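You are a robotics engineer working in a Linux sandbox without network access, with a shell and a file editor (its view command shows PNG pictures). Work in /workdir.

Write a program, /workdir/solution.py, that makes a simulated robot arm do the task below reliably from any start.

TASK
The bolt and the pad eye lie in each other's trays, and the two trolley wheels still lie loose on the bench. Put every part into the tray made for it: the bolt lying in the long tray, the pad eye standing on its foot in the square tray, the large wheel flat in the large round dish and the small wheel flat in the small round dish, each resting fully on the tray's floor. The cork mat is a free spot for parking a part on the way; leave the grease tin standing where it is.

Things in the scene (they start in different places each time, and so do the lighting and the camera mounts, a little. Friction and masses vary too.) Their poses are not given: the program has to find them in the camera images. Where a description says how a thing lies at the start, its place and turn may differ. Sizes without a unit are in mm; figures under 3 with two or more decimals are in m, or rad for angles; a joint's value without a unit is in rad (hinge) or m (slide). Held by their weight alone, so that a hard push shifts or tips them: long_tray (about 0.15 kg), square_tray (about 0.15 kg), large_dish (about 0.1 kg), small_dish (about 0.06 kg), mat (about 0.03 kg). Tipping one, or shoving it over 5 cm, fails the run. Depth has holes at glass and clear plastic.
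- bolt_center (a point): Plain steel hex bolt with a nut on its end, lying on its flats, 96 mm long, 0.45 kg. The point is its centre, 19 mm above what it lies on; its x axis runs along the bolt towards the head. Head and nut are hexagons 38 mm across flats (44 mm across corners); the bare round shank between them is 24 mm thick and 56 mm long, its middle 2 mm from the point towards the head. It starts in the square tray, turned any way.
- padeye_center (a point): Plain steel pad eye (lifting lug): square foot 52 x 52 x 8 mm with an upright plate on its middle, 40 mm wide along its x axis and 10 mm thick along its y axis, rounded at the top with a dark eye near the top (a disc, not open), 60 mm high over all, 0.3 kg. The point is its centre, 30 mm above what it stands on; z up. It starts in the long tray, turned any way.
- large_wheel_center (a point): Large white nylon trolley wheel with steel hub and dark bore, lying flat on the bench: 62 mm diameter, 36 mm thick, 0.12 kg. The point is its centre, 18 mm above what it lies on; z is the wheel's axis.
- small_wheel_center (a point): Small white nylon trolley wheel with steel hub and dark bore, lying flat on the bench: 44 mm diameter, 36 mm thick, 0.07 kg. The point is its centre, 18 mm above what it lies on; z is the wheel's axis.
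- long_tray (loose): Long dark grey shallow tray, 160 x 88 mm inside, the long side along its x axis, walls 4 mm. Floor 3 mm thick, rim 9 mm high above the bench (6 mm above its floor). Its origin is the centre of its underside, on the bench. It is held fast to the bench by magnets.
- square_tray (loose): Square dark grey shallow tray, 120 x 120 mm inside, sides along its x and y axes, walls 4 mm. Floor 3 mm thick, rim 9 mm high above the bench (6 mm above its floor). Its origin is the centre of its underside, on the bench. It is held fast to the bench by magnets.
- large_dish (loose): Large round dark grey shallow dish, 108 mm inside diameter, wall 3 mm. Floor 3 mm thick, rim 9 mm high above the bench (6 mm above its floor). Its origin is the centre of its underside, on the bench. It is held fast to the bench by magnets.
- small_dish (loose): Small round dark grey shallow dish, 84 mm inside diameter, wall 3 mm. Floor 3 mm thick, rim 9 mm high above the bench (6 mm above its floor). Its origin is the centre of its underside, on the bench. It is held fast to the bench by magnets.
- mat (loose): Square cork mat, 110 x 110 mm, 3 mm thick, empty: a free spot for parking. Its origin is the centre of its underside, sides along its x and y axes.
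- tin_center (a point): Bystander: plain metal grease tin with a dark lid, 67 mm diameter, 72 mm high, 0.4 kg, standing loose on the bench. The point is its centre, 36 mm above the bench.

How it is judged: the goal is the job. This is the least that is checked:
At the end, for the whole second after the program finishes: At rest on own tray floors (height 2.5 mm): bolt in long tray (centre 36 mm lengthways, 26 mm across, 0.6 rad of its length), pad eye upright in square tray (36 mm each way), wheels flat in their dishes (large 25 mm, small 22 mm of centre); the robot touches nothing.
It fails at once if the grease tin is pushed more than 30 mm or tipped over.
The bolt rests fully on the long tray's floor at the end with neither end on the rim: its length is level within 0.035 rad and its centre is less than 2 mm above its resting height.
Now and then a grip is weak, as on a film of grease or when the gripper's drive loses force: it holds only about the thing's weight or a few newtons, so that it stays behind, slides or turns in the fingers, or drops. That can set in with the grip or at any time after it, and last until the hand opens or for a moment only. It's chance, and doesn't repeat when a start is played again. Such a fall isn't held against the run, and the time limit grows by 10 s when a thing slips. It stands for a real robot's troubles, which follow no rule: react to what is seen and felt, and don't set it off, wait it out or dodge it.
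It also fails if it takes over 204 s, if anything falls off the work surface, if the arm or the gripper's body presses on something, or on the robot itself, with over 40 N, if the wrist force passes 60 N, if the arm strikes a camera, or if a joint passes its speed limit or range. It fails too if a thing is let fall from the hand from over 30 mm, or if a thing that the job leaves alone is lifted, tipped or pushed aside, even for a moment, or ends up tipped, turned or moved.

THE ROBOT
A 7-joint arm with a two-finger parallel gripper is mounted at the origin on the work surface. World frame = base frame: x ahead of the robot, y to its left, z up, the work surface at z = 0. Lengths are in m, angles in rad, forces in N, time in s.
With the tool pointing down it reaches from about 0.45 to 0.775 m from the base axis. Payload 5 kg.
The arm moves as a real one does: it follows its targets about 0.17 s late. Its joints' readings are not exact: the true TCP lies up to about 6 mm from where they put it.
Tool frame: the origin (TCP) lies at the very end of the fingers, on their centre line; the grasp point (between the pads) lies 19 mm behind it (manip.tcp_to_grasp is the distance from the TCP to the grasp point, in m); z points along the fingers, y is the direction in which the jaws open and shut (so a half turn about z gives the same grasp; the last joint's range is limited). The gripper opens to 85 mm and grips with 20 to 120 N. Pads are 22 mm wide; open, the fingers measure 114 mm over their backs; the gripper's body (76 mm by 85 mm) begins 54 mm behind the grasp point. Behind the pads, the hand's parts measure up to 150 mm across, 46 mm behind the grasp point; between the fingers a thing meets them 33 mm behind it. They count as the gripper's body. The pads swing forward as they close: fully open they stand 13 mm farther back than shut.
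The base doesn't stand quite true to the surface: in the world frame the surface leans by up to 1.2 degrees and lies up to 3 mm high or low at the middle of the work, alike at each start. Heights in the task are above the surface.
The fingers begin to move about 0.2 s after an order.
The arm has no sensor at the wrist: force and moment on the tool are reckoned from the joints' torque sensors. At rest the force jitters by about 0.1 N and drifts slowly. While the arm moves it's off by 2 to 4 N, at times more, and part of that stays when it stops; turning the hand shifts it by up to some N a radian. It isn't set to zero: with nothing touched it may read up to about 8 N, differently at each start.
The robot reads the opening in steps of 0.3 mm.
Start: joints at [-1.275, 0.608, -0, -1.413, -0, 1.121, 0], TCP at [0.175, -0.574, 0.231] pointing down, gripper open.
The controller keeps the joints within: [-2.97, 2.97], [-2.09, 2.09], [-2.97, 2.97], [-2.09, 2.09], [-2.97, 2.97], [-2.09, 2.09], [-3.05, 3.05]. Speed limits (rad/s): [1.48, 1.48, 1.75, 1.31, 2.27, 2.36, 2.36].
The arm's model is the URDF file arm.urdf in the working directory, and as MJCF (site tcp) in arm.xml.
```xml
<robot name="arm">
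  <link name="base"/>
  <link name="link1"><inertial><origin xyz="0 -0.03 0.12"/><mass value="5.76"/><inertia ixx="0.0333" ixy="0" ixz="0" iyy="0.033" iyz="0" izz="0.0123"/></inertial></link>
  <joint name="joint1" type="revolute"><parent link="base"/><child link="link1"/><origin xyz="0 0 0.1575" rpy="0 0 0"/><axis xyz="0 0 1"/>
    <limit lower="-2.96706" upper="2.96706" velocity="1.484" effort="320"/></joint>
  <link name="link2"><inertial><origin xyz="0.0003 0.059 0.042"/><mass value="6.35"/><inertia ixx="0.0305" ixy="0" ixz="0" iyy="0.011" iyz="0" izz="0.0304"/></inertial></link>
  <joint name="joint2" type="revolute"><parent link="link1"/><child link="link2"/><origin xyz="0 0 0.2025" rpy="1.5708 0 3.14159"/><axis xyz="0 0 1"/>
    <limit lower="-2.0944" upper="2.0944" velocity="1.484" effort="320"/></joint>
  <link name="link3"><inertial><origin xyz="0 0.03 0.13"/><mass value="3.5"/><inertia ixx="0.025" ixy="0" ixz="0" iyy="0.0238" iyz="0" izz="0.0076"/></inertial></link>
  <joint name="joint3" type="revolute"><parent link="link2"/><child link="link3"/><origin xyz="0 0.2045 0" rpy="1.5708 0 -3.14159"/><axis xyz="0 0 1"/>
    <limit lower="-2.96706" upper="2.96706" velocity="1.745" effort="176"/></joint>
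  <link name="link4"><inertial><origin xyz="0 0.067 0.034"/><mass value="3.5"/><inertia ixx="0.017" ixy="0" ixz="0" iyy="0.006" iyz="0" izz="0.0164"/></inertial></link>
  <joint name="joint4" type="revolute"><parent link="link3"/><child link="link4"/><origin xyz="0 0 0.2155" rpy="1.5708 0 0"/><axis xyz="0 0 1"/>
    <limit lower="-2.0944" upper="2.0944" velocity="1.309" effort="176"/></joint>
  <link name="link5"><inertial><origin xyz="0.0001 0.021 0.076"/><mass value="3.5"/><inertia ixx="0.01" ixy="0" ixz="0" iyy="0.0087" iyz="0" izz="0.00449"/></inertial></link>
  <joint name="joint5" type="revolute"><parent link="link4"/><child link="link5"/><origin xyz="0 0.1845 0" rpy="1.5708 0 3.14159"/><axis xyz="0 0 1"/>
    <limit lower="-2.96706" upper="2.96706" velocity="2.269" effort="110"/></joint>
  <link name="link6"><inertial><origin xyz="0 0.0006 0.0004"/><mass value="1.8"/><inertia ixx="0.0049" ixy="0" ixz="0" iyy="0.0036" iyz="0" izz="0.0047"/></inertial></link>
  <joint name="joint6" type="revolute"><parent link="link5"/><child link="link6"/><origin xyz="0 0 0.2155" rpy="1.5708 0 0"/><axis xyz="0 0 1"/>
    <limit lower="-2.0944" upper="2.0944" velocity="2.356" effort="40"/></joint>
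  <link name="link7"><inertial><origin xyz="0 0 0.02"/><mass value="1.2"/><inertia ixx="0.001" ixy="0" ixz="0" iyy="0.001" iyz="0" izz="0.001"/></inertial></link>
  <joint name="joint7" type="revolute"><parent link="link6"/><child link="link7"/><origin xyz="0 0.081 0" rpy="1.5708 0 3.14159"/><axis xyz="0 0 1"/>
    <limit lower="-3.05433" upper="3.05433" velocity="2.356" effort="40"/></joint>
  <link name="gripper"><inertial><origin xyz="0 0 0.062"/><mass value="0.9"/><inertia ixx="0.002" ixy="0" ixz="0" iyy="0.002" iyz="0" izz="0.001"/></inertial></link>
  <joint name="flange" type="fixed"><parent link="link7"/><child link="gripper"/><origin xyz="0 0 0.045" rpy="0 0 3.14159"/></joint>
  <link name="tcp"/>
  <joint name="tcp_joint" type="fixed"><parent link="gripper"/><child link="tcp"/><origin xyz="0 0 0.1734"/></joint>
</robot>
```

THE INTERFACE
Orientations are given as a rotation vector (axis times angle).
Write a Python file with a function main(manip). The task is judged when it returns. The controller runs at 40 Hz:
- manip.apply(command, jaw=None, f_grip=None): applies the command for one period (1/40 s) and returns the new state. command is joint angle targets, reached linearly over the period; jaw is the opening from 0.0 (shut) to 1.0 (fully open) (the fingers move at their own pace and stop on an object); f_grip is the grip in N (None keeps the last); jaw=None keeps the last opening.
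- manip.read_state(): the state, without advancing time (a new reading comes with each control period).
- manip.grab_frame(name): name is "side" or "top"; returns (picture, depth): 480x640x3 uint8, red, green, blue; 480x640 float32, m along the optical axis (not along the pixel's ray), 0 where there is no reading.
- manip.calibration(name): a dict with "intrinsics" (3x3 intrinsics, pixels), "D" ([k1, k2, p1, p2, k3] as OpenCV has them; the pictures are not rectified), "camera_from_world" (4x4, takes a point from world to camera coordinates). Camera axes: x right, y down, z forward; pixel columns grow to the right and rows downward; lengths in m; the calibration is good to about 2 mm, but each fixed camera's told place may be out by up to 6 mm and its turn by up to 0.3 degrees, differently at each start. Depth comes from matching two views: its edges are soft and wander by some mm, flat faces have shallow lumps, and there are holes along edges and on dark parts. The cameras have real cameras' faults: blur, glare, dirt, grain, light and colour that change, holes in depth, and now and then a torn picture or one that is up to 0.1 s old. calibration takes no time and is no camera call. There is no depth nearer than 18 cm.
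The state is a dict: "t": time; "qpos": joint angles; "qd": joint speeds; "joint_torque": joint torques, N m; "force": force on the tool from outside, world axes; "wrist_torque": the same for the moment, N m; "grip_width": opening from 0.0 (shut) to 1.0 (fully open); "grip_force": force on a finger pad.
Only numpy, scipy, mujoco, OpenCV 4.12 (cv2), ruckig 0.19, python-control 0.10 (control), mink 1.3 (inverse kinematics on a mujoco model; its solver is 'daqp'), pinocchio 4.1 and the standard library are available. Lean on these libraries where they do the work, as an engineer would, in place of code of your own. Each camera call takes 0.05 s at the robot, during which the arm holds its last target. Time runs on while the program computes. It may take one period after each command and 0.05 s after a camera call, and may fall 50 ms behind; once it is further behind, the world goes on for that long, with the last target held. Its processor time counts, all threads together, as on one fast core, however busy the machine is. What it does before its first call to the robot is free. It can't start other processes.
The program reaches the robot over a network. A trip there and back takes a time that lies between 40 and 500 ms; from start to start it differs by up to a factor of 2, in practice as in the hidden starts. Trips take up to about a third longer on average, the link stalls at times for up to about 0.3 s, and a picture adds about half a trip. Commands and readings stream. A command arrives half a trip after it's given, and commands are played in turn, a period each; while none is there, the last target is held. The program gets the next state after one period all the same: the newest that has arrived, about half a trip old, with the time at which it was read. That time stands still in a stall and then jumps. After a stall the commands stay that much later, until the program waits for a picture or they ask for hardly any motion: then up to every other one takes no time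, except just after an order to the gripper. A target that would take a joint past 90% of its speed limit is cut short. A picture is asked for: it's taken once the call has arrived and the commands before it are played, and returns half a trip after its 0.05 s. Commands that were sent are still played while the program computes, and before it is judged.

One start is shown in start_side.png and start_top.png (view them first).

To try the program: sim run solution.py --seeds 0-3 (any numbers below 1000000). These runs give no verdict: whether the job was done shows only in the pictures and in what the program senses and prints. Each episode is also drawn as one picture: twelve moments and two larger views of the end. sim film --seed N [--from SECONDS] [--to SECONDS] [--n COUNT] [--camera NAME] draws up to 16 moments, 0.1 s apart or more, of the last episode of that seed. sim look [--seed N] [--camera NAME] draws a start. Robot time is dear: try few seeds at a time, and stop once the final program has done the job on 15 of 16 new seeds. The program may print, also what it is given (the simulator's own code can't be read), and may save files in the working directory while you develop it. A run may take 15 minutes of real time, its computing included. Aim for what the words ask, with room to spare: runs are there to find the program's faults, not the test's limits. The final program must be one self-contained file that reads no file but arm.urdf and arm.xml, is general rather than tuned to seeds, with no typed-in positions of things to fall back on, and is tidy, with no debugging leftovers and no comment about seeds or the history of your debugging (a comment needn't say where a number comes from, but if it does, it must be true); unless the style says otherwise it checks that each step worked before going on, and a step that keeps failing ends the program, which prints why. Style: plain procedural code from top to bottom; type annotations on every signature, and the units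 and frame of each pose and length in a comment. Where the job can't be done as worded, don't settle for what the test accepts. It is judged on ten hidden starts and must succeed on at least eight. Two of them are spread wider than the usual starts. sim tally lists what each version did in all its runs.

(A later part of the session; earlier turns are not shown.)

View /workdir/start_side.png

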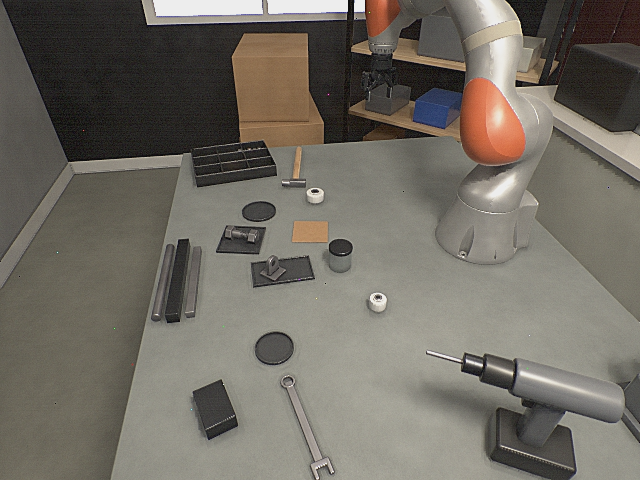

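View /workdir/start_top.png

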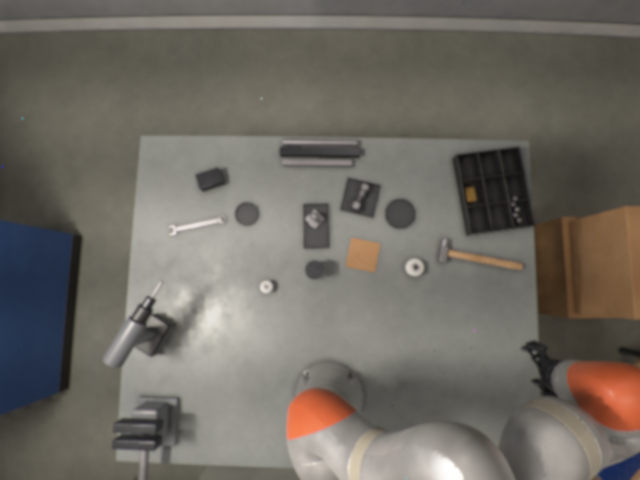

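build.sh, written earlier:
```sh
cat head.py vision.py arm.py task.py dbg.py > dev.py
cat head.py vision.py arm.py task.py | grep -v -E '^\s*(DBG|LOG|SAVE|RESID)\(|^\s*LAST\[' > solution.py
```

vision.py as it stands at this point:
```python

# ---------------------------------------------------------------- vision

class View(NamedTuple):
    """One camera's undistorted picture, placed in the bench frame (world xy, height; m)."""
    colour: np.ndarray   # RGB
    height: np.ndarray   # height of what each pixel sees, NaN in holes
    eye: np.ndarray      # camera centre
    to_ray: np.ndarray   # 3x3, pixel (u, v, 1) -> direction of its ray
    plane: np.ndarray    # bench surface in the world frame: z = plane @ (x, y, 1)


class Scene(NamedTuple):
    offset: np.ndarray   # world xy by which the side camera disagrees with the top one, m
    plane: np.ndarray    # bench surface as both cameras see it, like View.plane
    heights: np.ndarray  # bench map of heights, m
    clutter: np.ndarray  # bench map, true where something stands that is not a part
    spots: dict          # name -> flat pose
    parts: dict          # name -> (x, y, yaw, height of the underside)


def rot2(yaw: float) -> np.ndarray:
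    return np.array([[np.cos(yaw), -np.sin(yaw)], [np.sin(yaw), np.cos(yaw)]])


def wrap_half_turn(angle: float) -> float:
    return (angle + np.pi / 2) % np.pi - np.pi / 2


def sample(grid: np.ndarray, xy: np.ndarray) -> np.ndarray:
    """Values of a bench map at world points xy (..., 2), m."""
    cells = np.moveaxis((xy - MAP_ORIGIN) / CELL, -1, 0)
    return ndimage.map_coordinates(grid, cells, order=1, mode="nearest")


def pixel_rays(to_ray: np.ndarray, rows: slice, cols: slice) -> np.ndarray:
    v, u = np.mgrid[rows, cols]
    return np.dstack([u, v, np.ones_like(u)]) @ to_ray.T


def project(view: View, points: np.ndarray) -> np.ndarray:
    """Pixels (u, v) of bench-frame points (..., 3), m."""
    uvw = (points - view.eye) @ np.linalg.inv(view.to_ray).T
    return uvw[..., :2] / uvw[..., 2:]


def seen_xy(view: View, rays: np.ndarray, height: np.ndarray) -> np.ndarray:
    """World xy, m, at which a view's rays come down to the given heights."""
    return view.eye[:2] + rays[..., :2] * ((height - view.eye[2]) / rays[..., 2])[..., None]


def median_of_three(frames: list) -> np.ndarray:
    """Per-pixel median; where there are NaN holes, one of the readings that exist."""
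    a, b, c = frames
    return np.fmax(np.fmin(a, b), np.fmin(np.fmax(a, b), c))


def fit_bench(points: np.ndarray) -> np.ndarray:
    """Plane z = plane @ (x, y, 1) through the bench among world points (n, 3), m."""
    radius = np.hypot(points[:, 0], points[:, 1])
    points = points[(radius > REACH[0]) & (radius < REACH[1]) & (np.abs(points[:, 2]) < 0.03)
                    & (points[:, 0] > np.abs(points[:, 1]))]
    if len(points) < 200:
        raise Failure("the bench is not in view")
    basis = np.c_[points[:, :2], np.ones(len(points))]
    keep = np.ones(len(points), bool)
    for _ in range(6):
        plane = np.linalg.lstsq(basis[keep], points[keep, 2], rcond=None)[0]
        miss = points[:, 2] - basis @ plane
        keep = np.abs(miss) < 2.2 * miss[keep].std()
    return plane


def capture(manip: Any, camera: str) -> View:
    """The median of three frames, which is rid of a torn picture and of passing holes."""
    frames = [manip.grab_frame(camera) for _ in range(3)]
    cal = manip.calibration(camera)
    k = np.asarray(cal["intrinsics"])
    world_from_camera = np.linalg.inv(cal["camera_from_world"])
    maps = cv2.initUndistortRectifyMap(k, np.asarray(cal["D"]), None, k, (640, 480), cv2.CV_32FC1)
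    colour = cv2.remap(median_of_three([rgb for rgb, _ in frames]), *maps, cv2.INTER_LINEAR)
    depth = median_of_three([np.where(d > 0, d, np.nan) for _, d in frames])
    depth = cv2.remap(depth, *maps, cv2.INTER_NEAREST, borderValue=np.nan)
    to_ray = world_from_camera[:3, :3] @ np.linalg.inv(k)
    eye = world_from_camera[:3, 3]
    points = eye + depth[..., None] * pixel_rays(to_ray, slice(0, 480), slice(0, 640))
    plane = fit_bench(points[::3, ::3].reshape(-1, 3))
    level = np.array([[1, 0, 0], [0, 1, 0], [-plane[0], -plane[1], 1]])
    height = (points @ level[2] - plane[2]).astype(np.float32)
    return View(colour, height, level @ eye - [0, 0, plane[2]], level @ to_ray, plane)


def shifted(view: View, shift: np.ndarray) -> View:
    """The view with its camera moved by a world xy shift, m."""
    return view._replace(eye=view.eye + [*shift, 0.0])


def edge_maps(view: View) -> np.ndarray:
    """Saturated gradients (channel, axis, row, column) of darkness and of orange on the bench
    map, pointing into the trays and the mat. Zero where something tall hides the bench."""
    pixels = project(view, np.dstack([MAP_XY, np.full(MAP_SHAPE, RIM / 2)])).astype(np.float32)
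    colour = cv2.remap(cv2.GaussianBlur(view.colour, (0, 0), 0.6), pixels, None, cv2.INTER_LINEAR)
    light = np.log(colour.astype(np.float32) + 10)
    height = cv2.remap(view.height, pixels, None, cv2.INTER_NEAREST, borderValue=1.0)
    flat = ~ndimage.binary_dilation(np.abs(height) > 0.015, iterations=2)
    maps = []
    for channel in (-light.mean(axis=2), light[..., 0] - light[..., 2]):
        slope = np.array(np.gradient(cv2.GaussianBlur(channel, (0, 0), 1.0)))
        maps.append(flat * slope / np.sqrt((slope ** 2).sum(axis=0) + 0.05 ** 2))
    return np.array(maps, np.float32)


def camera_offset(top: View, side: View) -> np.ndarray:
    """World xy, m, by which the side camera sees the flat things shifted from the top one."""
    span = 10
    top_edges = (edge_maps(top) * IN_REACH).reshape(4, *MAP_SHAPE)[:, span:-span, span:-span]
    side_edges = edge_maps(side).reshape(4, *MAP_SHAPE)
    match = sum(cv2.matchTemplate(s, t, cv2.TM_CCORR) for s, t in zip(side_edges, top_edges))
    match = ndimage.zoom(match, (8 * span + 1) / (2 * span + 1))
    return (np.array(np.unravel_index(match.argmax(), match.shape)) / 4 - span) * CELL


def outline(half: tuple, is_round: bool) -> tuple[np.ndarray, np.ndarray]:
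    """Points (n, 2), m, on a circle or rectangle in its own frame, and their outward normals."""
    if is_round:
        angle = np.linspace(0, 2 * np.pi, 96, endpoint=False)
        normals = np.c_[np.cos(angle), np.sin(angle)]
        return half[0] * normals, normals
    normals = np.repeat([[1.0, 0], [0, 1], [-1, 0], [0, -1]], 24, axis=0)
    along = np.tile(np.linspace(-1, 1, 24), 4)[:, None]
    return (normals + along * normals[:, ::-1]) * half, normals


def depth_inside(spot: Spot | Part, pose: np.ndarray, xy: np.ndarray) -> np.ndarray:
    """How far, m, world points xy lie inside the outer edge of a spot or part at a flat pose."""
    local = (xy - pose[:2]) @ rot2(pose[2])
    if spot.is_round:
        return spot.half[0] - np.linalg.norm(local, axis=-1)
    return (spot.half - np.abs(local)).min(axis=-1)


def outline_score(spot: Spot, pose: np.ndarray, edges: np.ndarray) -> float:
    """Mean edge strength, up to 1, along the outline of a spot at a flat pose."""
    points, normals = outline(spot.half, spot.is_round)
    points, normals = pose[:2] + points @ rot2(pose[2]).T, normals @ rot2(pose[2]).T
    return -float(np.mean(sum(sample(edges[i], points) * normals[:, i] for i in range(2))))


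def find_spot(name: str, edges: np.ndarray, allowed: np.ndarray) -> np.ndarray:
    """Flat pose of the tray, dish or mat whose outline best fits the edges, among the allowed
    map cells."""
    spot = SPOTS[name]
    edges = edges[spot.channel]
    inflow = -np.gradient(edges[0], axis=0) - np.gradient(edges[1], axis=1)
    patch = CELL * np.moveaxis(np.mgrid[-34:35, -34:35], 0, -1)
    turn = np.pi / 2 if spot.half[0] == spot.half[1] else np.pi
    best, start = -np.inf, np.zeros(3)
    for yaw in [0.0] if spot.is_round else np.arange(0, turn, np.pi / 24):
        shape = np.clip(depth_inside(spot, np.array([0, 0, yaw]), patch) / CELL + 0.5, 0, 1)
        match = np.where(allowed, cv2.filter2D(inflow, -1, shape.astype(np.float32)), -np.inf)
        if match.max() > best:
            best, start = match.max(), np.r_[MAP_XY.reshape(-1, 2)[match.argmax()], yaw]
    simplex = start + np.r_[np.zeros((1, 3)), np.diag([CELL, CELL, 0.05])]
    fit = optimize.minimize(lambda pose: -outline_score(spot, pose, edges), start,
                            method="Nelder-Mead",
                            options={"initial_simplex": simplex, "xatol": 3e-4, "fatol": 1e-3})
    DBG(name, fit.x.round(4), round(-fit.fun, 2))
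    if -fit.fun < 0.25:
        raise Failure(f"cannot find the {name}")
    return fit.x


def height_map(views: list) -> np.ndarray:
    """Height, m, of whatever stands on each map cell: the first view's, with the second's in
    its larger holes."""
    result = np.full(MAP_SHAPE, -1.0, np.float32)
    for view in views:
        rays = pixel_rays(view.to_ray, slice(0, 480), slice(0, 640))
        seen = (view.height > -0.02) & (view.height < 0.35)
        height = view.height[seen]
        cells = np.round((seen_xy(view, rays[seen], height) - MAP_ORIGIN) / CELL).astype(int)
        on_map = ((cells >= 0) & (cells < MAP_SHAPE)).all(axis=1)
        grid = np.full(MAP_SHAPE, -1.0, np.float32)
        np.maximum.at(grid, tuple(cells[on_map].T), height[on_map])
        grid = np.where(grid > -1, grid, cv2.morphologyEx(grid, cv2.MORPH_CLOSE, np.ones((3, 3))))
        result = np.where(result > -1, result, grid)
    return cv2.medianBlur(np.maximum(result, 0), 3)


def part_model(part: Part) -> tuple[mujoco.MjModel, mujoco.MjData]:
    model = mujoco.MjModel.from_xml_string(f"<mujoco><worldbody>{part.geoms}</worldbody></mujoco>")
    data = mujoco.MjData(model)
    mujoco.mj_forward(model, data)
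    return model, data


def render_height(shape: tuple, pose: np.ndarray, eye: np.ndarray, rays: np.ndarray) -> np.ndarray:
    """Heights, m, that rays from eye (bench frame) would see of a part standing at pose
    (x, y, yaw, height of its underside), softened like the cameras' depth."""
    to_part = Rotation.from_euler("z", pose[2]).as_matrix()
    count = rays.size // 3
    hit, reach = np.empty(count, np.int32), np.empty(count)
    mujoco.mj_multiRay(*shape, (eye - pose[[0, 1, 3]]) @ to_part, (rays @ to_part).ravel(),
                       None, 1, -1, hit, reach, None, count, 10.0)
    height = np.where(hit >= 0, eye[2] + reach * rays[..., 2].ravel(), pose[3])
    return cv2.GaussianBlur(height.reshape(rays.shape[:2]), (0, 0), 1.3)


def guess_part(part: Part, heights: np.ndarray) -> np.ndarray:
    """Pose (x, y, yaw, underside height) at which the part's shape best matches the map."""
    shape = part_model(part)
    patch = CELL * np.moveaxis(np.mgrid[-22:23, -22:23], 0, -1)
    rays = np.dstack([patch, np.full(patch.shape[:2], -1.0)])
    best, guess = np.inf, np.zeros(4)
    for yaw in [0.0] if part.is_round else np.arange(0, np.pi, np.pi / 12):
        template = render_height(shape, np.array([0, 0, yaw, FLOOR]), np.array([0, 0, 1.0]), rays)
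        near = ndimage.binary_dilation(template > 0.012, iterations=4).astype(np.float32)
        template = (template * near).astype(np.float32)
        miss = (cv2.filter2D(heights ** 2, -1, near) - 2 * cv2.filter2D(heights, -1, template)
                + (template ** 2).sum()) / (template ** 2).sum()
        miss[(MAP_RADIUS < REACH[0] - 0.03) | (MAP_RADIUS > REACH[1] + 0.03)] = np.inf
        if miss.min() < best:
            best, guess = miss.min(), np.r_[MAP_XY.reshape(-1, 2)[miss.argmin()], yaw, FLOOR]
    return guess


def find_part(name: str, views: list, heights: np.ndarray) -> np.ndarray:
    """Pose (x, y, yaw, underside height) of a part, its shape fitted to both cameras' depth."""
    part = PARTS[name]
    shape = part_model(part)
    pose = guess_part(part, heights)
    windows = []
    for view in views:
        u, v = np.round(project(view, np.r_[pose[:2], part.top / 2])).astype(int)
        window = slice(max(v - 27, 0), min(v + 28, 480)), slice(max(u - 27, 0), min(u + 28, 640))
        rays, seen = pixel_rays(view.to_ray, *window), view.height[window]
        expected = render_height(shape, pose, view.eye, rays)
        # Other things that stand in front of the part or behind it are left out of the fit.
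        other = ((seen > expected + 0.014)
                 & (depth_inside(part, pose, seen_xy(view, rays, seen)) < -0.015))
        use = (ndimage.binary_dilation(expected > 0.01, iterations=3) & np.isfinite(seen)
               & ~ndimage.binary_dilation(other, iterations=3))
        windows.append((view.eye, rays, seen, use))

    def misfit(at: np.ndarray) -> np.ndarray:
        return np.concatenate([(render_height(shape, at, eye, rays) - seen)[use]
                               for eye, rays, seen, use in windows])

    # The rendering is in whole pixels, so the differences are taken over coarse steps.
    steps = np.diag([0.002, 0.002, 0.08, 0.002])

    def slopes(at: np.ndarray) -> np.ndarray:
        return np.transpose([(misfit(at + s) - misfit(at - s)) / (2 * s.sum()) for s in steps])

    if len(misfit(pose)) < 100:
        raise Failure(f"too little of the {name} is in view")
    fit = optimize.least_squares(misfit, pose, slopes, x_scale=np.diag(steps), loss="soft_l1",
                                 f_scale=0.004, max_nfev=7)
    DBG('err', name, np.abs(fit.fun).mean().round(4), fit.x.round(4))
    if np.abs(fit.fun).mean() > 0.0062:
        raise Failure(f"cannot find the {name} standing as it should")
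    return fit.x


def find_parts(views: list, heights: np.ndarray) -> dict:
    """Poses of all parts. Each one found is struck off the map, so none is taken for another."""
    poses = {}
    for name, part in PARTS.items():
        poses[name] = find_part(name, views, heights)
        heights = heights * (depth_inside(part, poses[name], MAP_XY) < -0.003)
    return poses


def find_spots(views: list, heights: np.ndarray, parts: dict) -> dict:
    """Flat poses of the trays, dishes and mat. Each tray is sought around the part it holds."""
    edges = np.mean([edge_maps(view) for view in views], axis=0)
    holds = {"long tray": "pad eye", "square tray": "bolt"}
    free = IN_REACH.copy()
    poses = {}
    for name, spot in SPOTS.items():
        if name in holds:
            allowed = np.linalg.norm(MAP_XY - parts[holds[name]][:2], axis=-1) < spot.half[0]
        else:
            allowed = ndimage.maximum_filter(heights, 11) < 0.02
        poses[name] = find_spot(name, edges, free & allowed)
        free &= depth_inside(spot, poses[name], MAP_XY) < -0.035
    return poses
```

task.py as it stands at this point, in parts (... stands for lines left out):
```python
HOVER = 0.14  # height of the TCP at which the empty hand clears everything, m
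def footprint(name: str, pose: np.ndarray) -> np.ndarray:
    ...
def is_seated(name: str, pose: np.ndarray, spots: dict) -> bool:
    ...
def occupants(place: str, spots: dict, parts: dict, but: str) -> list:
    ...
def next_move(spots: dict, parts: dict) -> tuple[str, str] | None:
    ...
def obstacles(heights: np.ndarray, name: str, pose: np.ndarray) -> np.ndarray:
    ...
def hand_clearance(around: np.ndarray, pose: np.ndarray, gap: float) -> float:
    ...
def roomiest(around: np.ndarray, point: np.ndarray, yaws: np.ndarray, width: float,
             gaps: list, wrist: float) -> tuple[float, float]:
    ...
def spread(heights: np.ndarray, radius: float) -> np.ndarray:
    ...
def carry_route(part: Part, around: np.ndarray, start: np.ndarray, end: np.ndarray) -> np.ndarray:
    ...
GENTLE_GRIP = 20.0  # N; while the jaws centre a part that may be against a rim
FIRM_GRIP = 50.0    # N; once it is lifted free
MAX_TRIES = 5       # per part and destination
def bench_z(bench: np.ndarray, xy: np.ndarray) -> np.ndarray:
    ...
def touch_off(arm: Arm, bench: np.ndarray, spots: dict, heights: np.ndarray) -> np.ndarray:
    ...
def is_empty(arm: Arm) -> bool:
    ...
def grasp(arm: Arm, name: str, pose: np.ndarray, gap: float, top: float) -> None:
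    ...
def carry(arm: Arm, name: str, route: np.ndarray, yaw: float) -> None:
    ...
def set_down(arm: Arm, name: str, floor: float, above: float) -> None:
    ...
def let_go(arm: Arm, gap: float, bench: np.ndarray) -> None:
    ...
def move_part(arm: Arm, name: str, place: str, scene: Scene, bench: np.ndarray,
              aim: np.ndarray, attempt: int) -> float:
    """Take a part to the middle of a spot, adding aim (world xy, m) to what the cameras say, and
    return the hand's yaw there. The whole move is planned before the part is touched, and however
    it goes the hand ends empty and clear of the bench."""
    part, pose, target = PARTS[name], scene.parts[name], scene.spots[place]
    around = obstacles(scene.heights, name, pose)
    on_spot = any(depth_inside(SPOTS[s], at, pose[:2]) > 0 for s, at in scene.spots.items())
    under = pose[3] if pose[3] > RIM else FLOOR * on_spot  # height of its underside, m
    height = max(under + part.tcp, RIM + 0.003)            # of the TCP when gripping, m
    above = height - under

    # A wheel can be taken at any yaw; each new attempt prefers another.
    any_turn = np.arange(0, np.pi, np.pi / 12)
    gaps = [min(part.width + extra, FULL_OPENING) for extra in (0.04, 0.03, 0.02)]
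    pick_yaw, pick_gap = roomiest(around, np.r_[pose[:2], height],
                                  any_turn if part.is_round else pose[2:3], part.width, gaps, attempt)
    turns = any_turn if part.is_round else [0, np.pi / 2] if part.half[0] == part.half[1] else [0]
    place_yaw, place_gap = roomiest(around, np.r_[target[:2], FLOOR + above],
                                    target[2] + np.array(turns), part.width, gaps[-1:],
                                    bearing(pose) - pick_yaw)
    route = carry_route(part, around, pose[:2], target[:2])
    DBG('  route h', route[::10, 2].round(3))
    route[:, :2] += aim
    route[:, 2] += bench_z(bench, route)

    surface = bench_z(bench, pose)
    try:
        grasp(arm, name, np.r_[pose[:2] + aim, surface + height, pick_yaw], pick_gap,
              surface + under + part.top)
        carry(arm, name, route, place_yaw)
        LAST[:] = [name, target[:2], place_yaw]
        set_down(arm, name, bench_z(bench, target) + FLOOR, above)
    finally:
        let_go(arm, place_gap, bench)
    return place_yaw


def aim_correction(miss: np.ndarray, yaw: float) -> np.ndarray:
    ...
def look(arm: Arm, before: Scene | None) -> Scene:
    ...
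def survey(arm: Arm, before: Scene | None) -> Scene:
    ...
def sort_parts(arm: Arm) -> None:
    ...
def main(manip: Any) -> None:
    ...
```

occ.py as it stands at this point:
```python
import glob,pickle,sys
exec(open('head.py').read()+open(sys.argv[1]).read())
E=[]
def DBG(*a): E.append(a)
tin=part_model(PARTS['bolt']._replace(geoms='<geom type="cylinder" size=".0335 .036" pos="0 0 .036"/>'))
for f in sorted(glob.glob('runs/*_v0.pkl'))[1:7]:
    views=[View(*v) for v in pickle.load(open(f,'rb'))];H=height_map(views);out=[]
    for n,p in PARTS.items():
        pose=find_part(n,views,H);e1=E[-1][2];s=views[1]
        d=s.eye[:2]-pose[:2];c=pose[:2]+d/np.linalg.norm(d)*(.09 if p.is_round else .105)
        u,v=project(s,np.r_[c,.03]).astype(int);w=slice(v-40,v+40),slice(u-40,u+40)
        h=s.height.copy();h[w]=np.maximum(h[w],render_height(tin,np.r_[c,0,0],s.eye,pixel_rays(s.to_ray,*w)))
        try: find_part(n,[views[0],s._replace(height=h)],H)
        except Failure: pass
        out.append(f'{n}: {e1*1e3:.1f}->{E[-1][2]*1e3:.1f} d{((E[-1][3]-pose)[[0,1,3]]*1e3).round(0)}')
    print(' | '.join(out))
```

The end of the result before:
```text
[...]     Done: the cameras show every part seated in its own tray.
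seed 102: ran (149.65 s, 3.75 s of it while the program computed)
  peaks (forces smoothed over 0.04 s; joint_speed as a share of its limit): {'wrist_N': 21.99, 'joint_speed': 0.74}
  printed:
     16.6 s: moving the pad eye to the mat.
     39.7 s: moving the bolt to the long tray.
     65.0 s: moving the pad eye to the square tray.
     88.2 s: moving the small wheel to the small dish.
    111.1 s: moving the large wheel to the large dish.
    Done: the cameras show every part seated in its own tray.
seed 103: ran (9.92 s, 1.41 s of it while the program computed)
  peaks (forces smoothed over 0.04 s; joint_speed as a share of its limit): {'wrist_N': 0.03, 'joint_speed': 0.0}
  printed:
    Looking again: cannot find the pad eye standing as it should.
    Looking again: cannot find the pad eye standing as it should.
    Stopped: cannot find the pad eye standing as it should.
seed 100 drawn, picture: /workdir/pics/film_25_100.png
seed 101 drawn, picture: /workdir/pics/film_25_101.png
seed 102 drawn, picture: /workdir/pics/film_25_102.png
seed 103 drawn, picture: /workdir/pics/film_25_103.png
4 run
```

```bash
cd /workdir; sim run dev.py --seeds 103 | tee out.txt; T=$(grep -oP 'tag \K\d+' out.txt); cat > show.py <<'E'
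import pickle,sys
DBG=print
exec(open('head.py').read()+open('vision.py').read())
views=[View(*v) for v in pickle.load(open(sys.argv[1],'rb'))]
def cm(z):
    c=cv2.applyColorMap(np.clip(np.nan_to_num((z+.01)/.08*255),0,255).astype('uint8'),cv2.COLORMAP_TURBO);c[np.isnan(z)]=0;return c
rows=[np.hstack([cv2.resize(i[y0:y0+200,x0:x0+270],None,fx=3,fy=3,interpolation=cv2.INTER_NEAREST) for i in(v.colour[...,::-1],cm(v.height))]) for v,(x0,y0) in zip(views,((195,140),(170,180)))]
cv2.imwrite('v.png',np.vstack(rows))
H=height_map(views)
for n,p in PARTS.items(): print(n,guess_part(p,H))
E
python show.py runs/${T}_v0.pkl
```

View /workdir/v.png

```text
seed 103: ran (9.91 s, 1.4 s of it while the program computed)
  peaks (forces smoothed over 0.04 s; joint_speed as a share of its limit): {'wrist_N': 0.03, 'joint_speed': 0.0}
  printed:
    tag 6695
    err pad eye 0.0073 [ 0.487  -0.1436  1.3491 -0.0002]
    Looking again: cannot find the pad eye standing as it should.
    err pad eye 0.0067 [ 0.487  -0.1413  2.3882 -0.0029]
    Looking again: cannot find the pad eye standing as it should.
    err pad eye 0.0076 [ 0.4893 -0.1451  1.5535  0.0004]
    Stopped: cannot find the pad eye standing as it should.
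seed 103 drawn, picture: /workdir/pics/film_26_103.png
1 run
bolt [0.558      0.03       2.61799388 0.003     ]
pad eye [ 0.489      -0.147       1.30899694  0.003     ]
small wheel [ 0.489 -0.147  0.     0.003]
large wheel [ 0.432 -0.036  0.     0.003]
```

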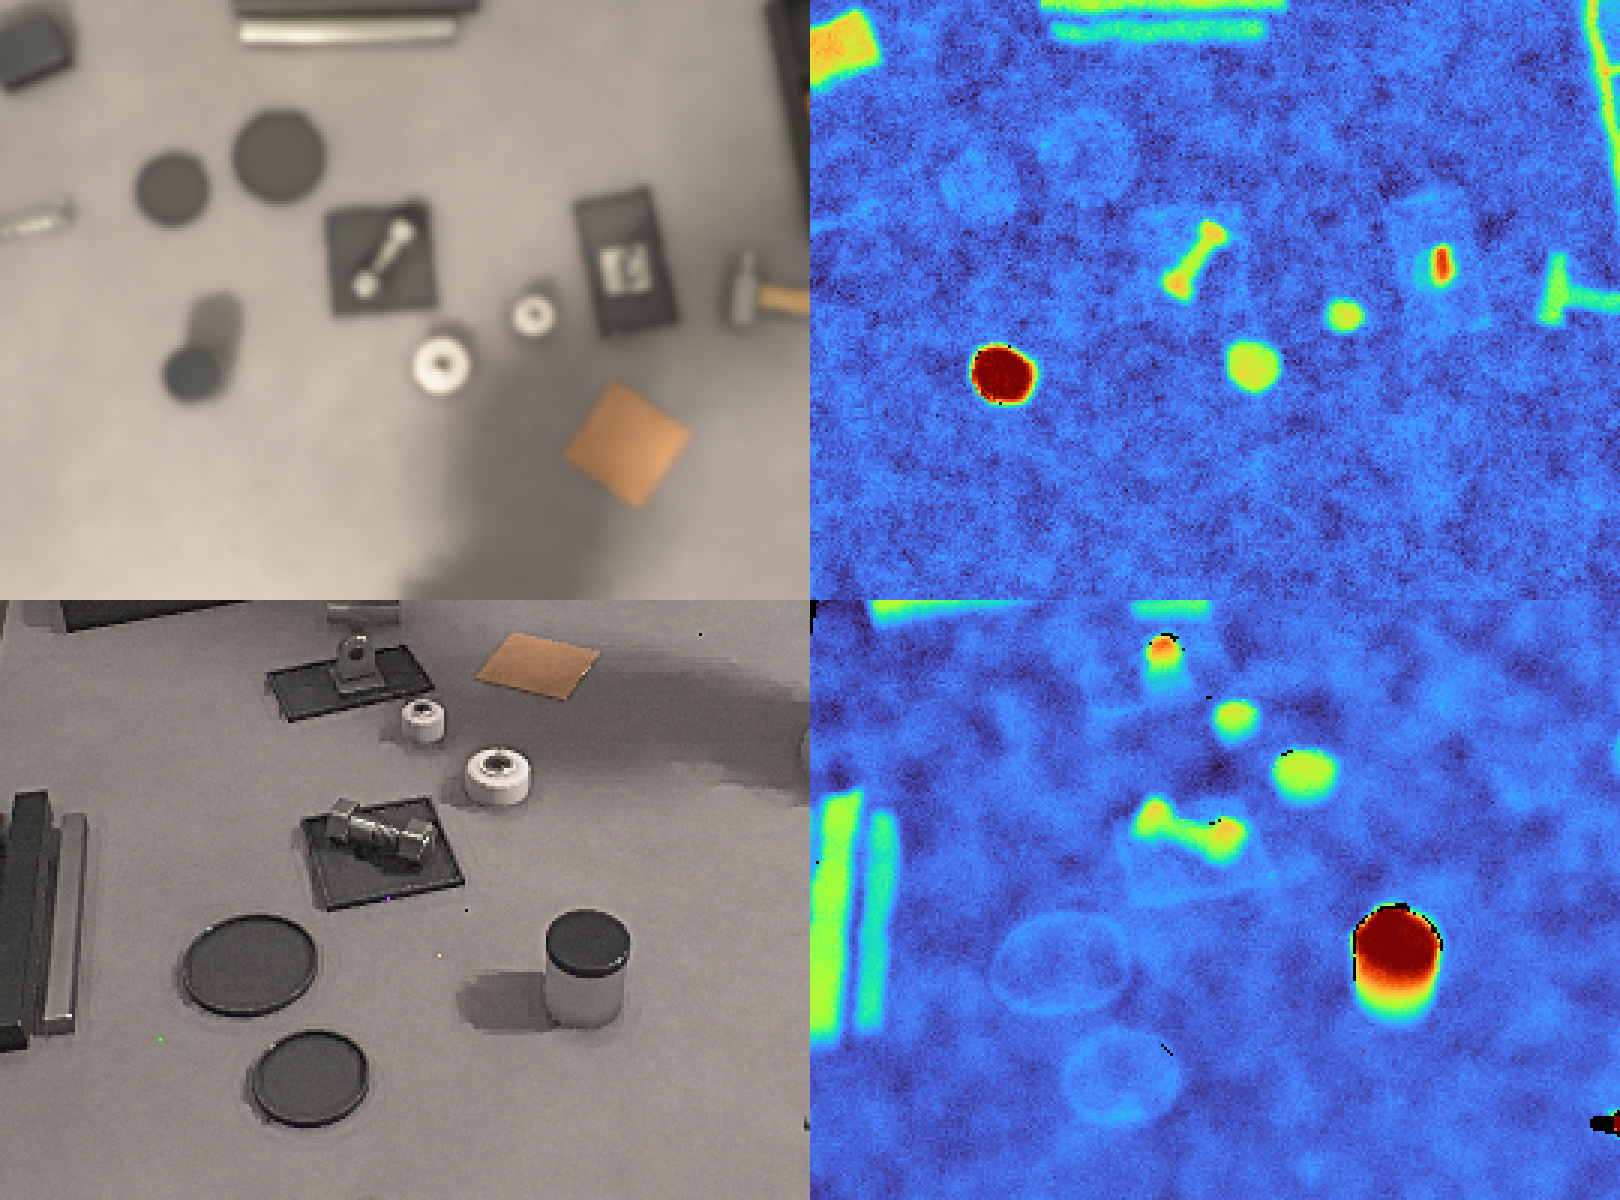

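```bash
cd /workdir; python - <<'E'
def sub(s,a,b):
    assert a in s,a
    return s.replace(a,b)
def between(s,a,b,new):
    i=s.index(a);j=s.index(b,i) if b else len(s);return s[:i]+new+s[j:]
s=open('vision.py').read()
s=between(s,"def guess_part","    windows = []",'''def guess_poses(part: Part, heights: np.ndarray) -> list:
    """The four poses (x, y, yaw, underside height) at which a part's shape best matches the
    height map, the best first."""
    shape = part_model(part)
    patch = CELL * np.moveaxis(np.mgrid[-22:23, -22:23], 0, -1)
    rays = np.dstack([patch, np.full(patch.shape[:2], -1.0)])
    yaws = [0.0] if part.is_round else np.arange(0, np.pi, np.pi / 12)
    misses = []
    for yaw in yaws:
        template = render_height(shape, np.array([0, 0, yaw, FLOOR]), np.array([0, 0, 1.0]), rays)
        near = ndimage.binary_dilation(template > 0.012, iterations=4).astype(np.float32)
        template = (template * near).astype(np.float32)
        misses.append((cv2.filter2D(heights ** 2, -1, near) - 2 * cv2.filter2D(heights, -1, template))
                      / (template ** 2).sum())
    miss = np.min(misses, axis=0)
    miss[(MAP_RADIUS < REACH[0] - 0.03) | (MAP_RADIUS > REACH[1] + 0.03)] = np.inf
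    guesses = []
    for _ in range(4):
        cell = np.unravel_index(miss.argmin(), MAP_SHAPE)
        guesses.append(np.r_[MAP_XY[cell], yaws[np.argmin([m[cell] for m in misses])], FLOOR])
        miss[np.linalg.norm(MAP_XY - MAP_XY[cell], axis=-1) < 0.035] = np.inf
    return guesses


def fit_pose(part: Part, pose: np.ndarray, views: list) -> tuple[float, np.ndarray]:
    """Refine a pose (x, y, yaw, underside height) by fitting the part's shape to both cameras'
    depth. Returns the mean misfit in height, m, and the pose."""
    shape = part_model(part)
''')
s=sub(s,'''        raise Failure(f"too little of the {name} is in view")''','''        return np.inf, pose''')
s=between(s,"    DBG('err'","def find_parts",'''    return np.abs(fit.fun).mean(), fit.x


def find_part(name: str, views: list, heights: np.ndarray) -> np.ndarray:
    """Pose (x, y, yaw, underside height) of a part: the first guess that fits closely, or else
    the best of them."""
    fits = []
    for guess in guess_poses(PARTS[name], heights):
        fits.append(fit_pose(PARTS[name], guess, views))
        if fits[-1][0] < 0.0037:
            break
    misfit, pose = min(fits, key=lambda fit: fit[0])
    DBG('err', name, np.round(misfit, 4), pose.round(4), len(fits))
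    if misfit > 0.0062:
        raise Failure(f"cannot find the {name} standing as it should")
    return pose


''')
open('vision.py','w').write(s)
s=open('arm.py').read()
s=s.replace("seed","near").replace("Joint angles near near for a hand pose, with the elbow kept straight up.","Joint angles, rad, close to near for a hand pose, with the elbow kept straight up.")
s+="\n"
open('arm.py','w').write(s)
s=open('vision.py').read();open('vision.py','w').write(s+"\n")
s=open('task.py').read()
s=sub(s,'''    pick_yaw, pick_gap = roomiest(around, np.r_[pose[:2], height],
                                  any_turn if part.is_round else pose[2:3], part.width, gaps, attempt)
''','''    yaws = any_turn if part.is_round else pose[2:3]
    pick_yaw, pick_gap = roomiest(around, np.r_[pose[:2], height], yaws, part.width, gaps, attempt)
''')
open('task.py','w').write(s)
E
sh build.sh; cat > allv.py <<'E'
import glob,pickle,time
exec(open('head.py').read()+open('vision.py').read())
E=[]
def DBG(*a): E.append(a)
fs=sorted(glob.glob('runs/*_v*.pkl'));t=time.time()
for f in fs:
    views=[View(*v) for v in pickle.load(open(f,'rb'))];H=height_map(views)
    try: find_parts(views,H)
    except Failure as e: print(f,e)
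    for e in E[-4:]:
        if e[2]>.0039 or e[4]>1: print(f,e)
print(len(fs),(time.time()-t)/len(fs))
E
OMP_NUM_THREADS=1 python allv.py
```

```text
runs/10911_v5.pkl ('err', 'small wheel', np.float64(0.0037), array([ 5.1810e-01, -3.0890e-01,  6.0538e+00,  5.0000e-04]), 4)
runs/14054_v4.pkl ('err', 'small wheel', np.float64(0.0038), array([ 0.6807,  0.2056, -0.0016, -0.0017]), 4)
runs/23122_v2.pkl ('err', 'bolt', np.float64(0.0042), array([ 0.6603,  0.1566, -0.0378,  0.0047]), 4)
runs/23122_v3.pkl ('err', 'bolt', np.float64(0.0041), array([ 0.6605,  0.1567, -0.0434,  0.0046]), 4)
runs/23122_v7.pkl ('err', 'small wheel', np.float64(0.0038), array([ 6.0300e-01, -2.4040e-01,  1.9582e+01, -1.0000e-03]), 4)
runs/26216_v6.pkl ('err', 'small wheel', np.float64(0.0041), array([6.617e-01, 2.802e-01, 2.000e-04, 3.000e-03]), 4)
runs/26216_v8.pkl ('err', 'large wheel', np.float64(0.0045), array([ 6.72600e-01, -2.27800e-01,  2.83467e+01,  1.80000e-03]), 4)
runs/6695_v0.pkl ('err', 'pad eye', np.float64(0.0032), array([ 0.5445, -0.2574,  0.2368,  0.0014]), 2)
runs/6695_v1.pkl ('err', 'pad eye', np.float64(0.0036), array([ 0.5444, -0.2583,  0.0577,  0.0012]), 2)
runs/6695_v2.pkl ('err', 'pad eye', np.float64(0.0032), array([ 0.5441, -0.2594,  0.131 ,  0.0015]), 2)
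59 0.5545946864758508
```

```bash
cd /workdir; (cat dev.py; cat <<'E'
OUT=[]
def DBG(*a): OUT.append(a)
def grasp(*a): pass
def carry(arm,name,route,yaw): OUT.append(('rt',route[:,2].max()))
def set_down(*a): pass
def let_go(*a): pass
def sort_parts(arm):
    sc=look(arm,None)
    for n,p in(('pad eye','mat'),('bolt','long tray'),('pad eye','square tray'),('small wheel','small dish'),('large wheel','large dish')):
        move_part(arm,n,p,sc,sc.plane,np.zeros(2),0)
    r=[np.hypot(*p[:2]) for p in [*sc.parts.values(),*sc.spots.values()]]
    print('S err',[(float(o[2]),o[4]) for o in OUT if o[0]=='err'],'spot',min(o[2] for o in OUT if o[0] in SPOTS),'room',min(o[1] for o in OUT if o[0]=='  room'),'zmax',round(max(o[1] for o in OUT if o[0]=='rt'),3),'r',round(min(r),2),round(max(r),2),'off',sc.offset*1e3,next_move(sc.spots,sc.parts))
E
) > plan.py; sim run plan.py --seeds 200-219 | grep -E "S err|Stopped|Error|stopped"
```

```text
    Stopped: there is no room for the hand at [ 0.604 -0.095].
    Stopped: there is no room for the hand at [ 0.584 -0.301].
    Stopped: there is no room for the hand at [ 0.63 -0.21].
    Stopped: there is no room for the hand at [ 0.591 -0.013].
    Stopped: there is no room for the hand at [ 0.611 -0.326].
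    Stopped: there is no room for the hand at [0.541 0.047].
    Stopped: there is no room for the hand at [ 0.574 -0.309].
    Stopped: there is no room for the hand at [ 0.623 -0.288].
    Stopped: there is no room for the hand at [0.702 0.052].
    Stopped: there is no room for the hand at [ 0.583 -0.32 ].
    Stopped: there is no room for the hand at [0.714 0.037].
    Stopped: there is no room for the hand at [ 0.644 -0.22 ].
    Stopped: there is no room for the hand at [0.534 0.305].
    Stopped: there is no room for the hand at [ 0.564 -0.271].
    Stopped: there is no room for the hand at [0.543 0.071].
    Stopped: there is no room for the hand at [0.62  0.314].
    Stopped: there is no room for the hand at [0.707 0.027].
    Stopped: there is no room for the hand at [0.622 0.303].
    Stopped: there is no room for the hand at [0.662 0.047].
    Stopped: there is no room for the hand at [ 0.599 -0.296].
```

```bash
cd /workdir; cat > plan_off.py <<'E'
import glob,pickle,os
exec(open('head.py').read()+open('vision.py').read()+open('arm.py').read()+open('task.py').read())
OUT=[];LAST=[]
def DBG(*a): OUT.append(a)
def grasp(*a): pass
def carry(arm,name,route,yaw): OUT.append(('rt',route[:,2].max()))
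set_down=let_go=grasp
ims=[]
for f in sorted(glob.glob('runs/*_v0.pkl'),key=os.path.getmtime)[-20:]:
    OUT.clear();views=[View(*v) for v in pickle.load(open(f,'rb'))];H=height_map(views)
    parts=find_parts(views,H);spots=find_spots(views,H,parts)
    im=cv2.resize(views[0].colour[...,::-1],None,fx=1.4,fy=1.4)
    for n,p in spots.items(): cv2.polylines(im,[(project(views[0],np.c_[p[:2]+outline(SPOTS[n].half,SPOTS[n].is_round)[0]@rot2(p[2]).T,np.zeros(96)])*1.4).astype('i4')],True,(0,255,0) if n!='small dish' else (255,255,0))
    for n,p in parts.items(): cv2.polylines(im,[(project(views[0],np.c_[footprint(n,p),np.full(96,.02)])*1.4).astype('i4')],True,(0,0,255))
    ims.append(im[210:460,270:660])
    for n,p,gone in(('pad eye','mat',None),('bolt','long tray','pad eye'),('pad eye','square tray','bolt'),('small wheel','small dish',None),('large wheel','large dish',None)):
        h=obstacles(H,gone,parts[gone]) if gone else H
        try: move_part(None,n,p,Scene(None,None,h,None,spots,parts),np.zeros(3),np.zeros(2),0)
        except Failure as e: print(n,e)
    r=[np.hypot(*p[:2]) for p in [*parts.values(),*spots.values()]]
    print([(round(float(o[2])*1e3,1),o[4]) for o in OUT if o[0]=='err'],'spot',min(o[2] for o in OUT if o[0] in SPOTS),'room',min(o[1] for o in OUT if o[0]=='  room'),'zmax',round(max(o[1] for o in OUT if o[0]=='rt'),3),'r',round(min(r),2),round(max(r),2))
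cv2.imwrite('v.png',np.vstack([np.hstack(ims[i:i+4]) for i in range(0,20,4)]))
E
python plan_off.py
```

View /workdir/v.png

```text
[(3.1, 1), (2.4, 1), (2.7, 1), (3.1, 1)] spot 0.77 room 0.048 zmax 0.075 r 0.43 0.69
[(2.7, 1), (2.4, 1), (2.5, 1), (3.3, 1)] spot 0.81 room 0.047 zmax 0.075 r 0.42 0.66
[(3.1, 1), (2.8, 1), (3.2, 1), (3.4, 1)] spot 0.81 room 0.035 zmax 0.076 r 0.42 0.62
[(3.1, 1), (2.7, 1), (3.1, 1), (2.7, 1)] spot 0.83 room 0.03 zmax 0.075 r 0.47 0.72
[(2.1, 1), (2.7, 1), (2.7, 1), (2.6, 1)] spot 0.64 room 0.032 zmax 0.075 r 0.43 0.69
[(2.5, 1), (2.9, 1), (2.7, 1), (3.1, 1)] spot 0.76 room 0.052 zmax 0.075 r 0.42 0.7
[(2.5, 1), (2.6, 1), (3.7, 4), (3.4, 1)] spot 0.83 room 0.033 zmax 0.075 r 0.43 0.7
[(2.3, 1), (2.6, 1), (2.5, 1), (2.6, 1)] spot 0.73 room 0.056 zmax 0.075 r 0.47 0.69
[(3.1, 1), (2.2, 1), (3.3, 1), (2.7, 1)] spot 0.82 room 0.029 zmax 0.075 r 0.5 0.71
[(2.6, 1), (2.6, 1), (2.9, 1), (2.8, 1)] spot 0.74 room 0.046 zmax 0.075 r 0.44 0.72
[(2.8, 1), (2.7, 1), (2.8, 1), (2.9, 1)] spot 0.85 room 0.048 zmax 0.079 r 0.43 0.67
[(2.7, 1), (2.7, 1), (3.3, 1), (2.9, 1)] spot 0.72 room 0.035 zmax 0.075 r 0.43 0.68
[(2.6, 1), (2.9, 1), (3.4, 1), (3.3, 1)] spot 0.74 room 0.063 zmax 0.084 r 0.43 0.7
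[(2.4, 1), (2.7, 1), (2.6, 1), (2.7, 1)] spot 0.83 room 0.051 zmax 0.075 r 0.44 0.7
[(3.2, 1), (2.9, 1), (3.3, 1), (3.1, 1)] spot 0.8 room 0.045 zmax 0.075 r 0.49 0.71
[(3.1, 1), (2.7, 1), (3.4, 1), (3.4, 1)] spot 0.75 room 0.037 zmax 0.076 r 0.43 0.7
[(2.9, 1), (2.7, 1), (3.1, 1), (2.4, 1)] spot 0.83 room 0.029 zmax 0.075 r 0.43 0.71
[(2.4, 1), (2.7, 1), (2.8, 1), (2.6, 1)] spot 0.73 room 0.055 zmax 0.075 r 0.42 0.72
[(2.6, 1), (2.6, 1), (2.6, 1), (2.4, 1)] spot 0.8 room 0.055 zmax 0.077 r 0.46 0.67
[(2.5, 1), (2.2, 1), (2.6, 1), (2.9, 1)] spot 0.74 room 0.059 zmax 0.075 r 0.44 0.71
```

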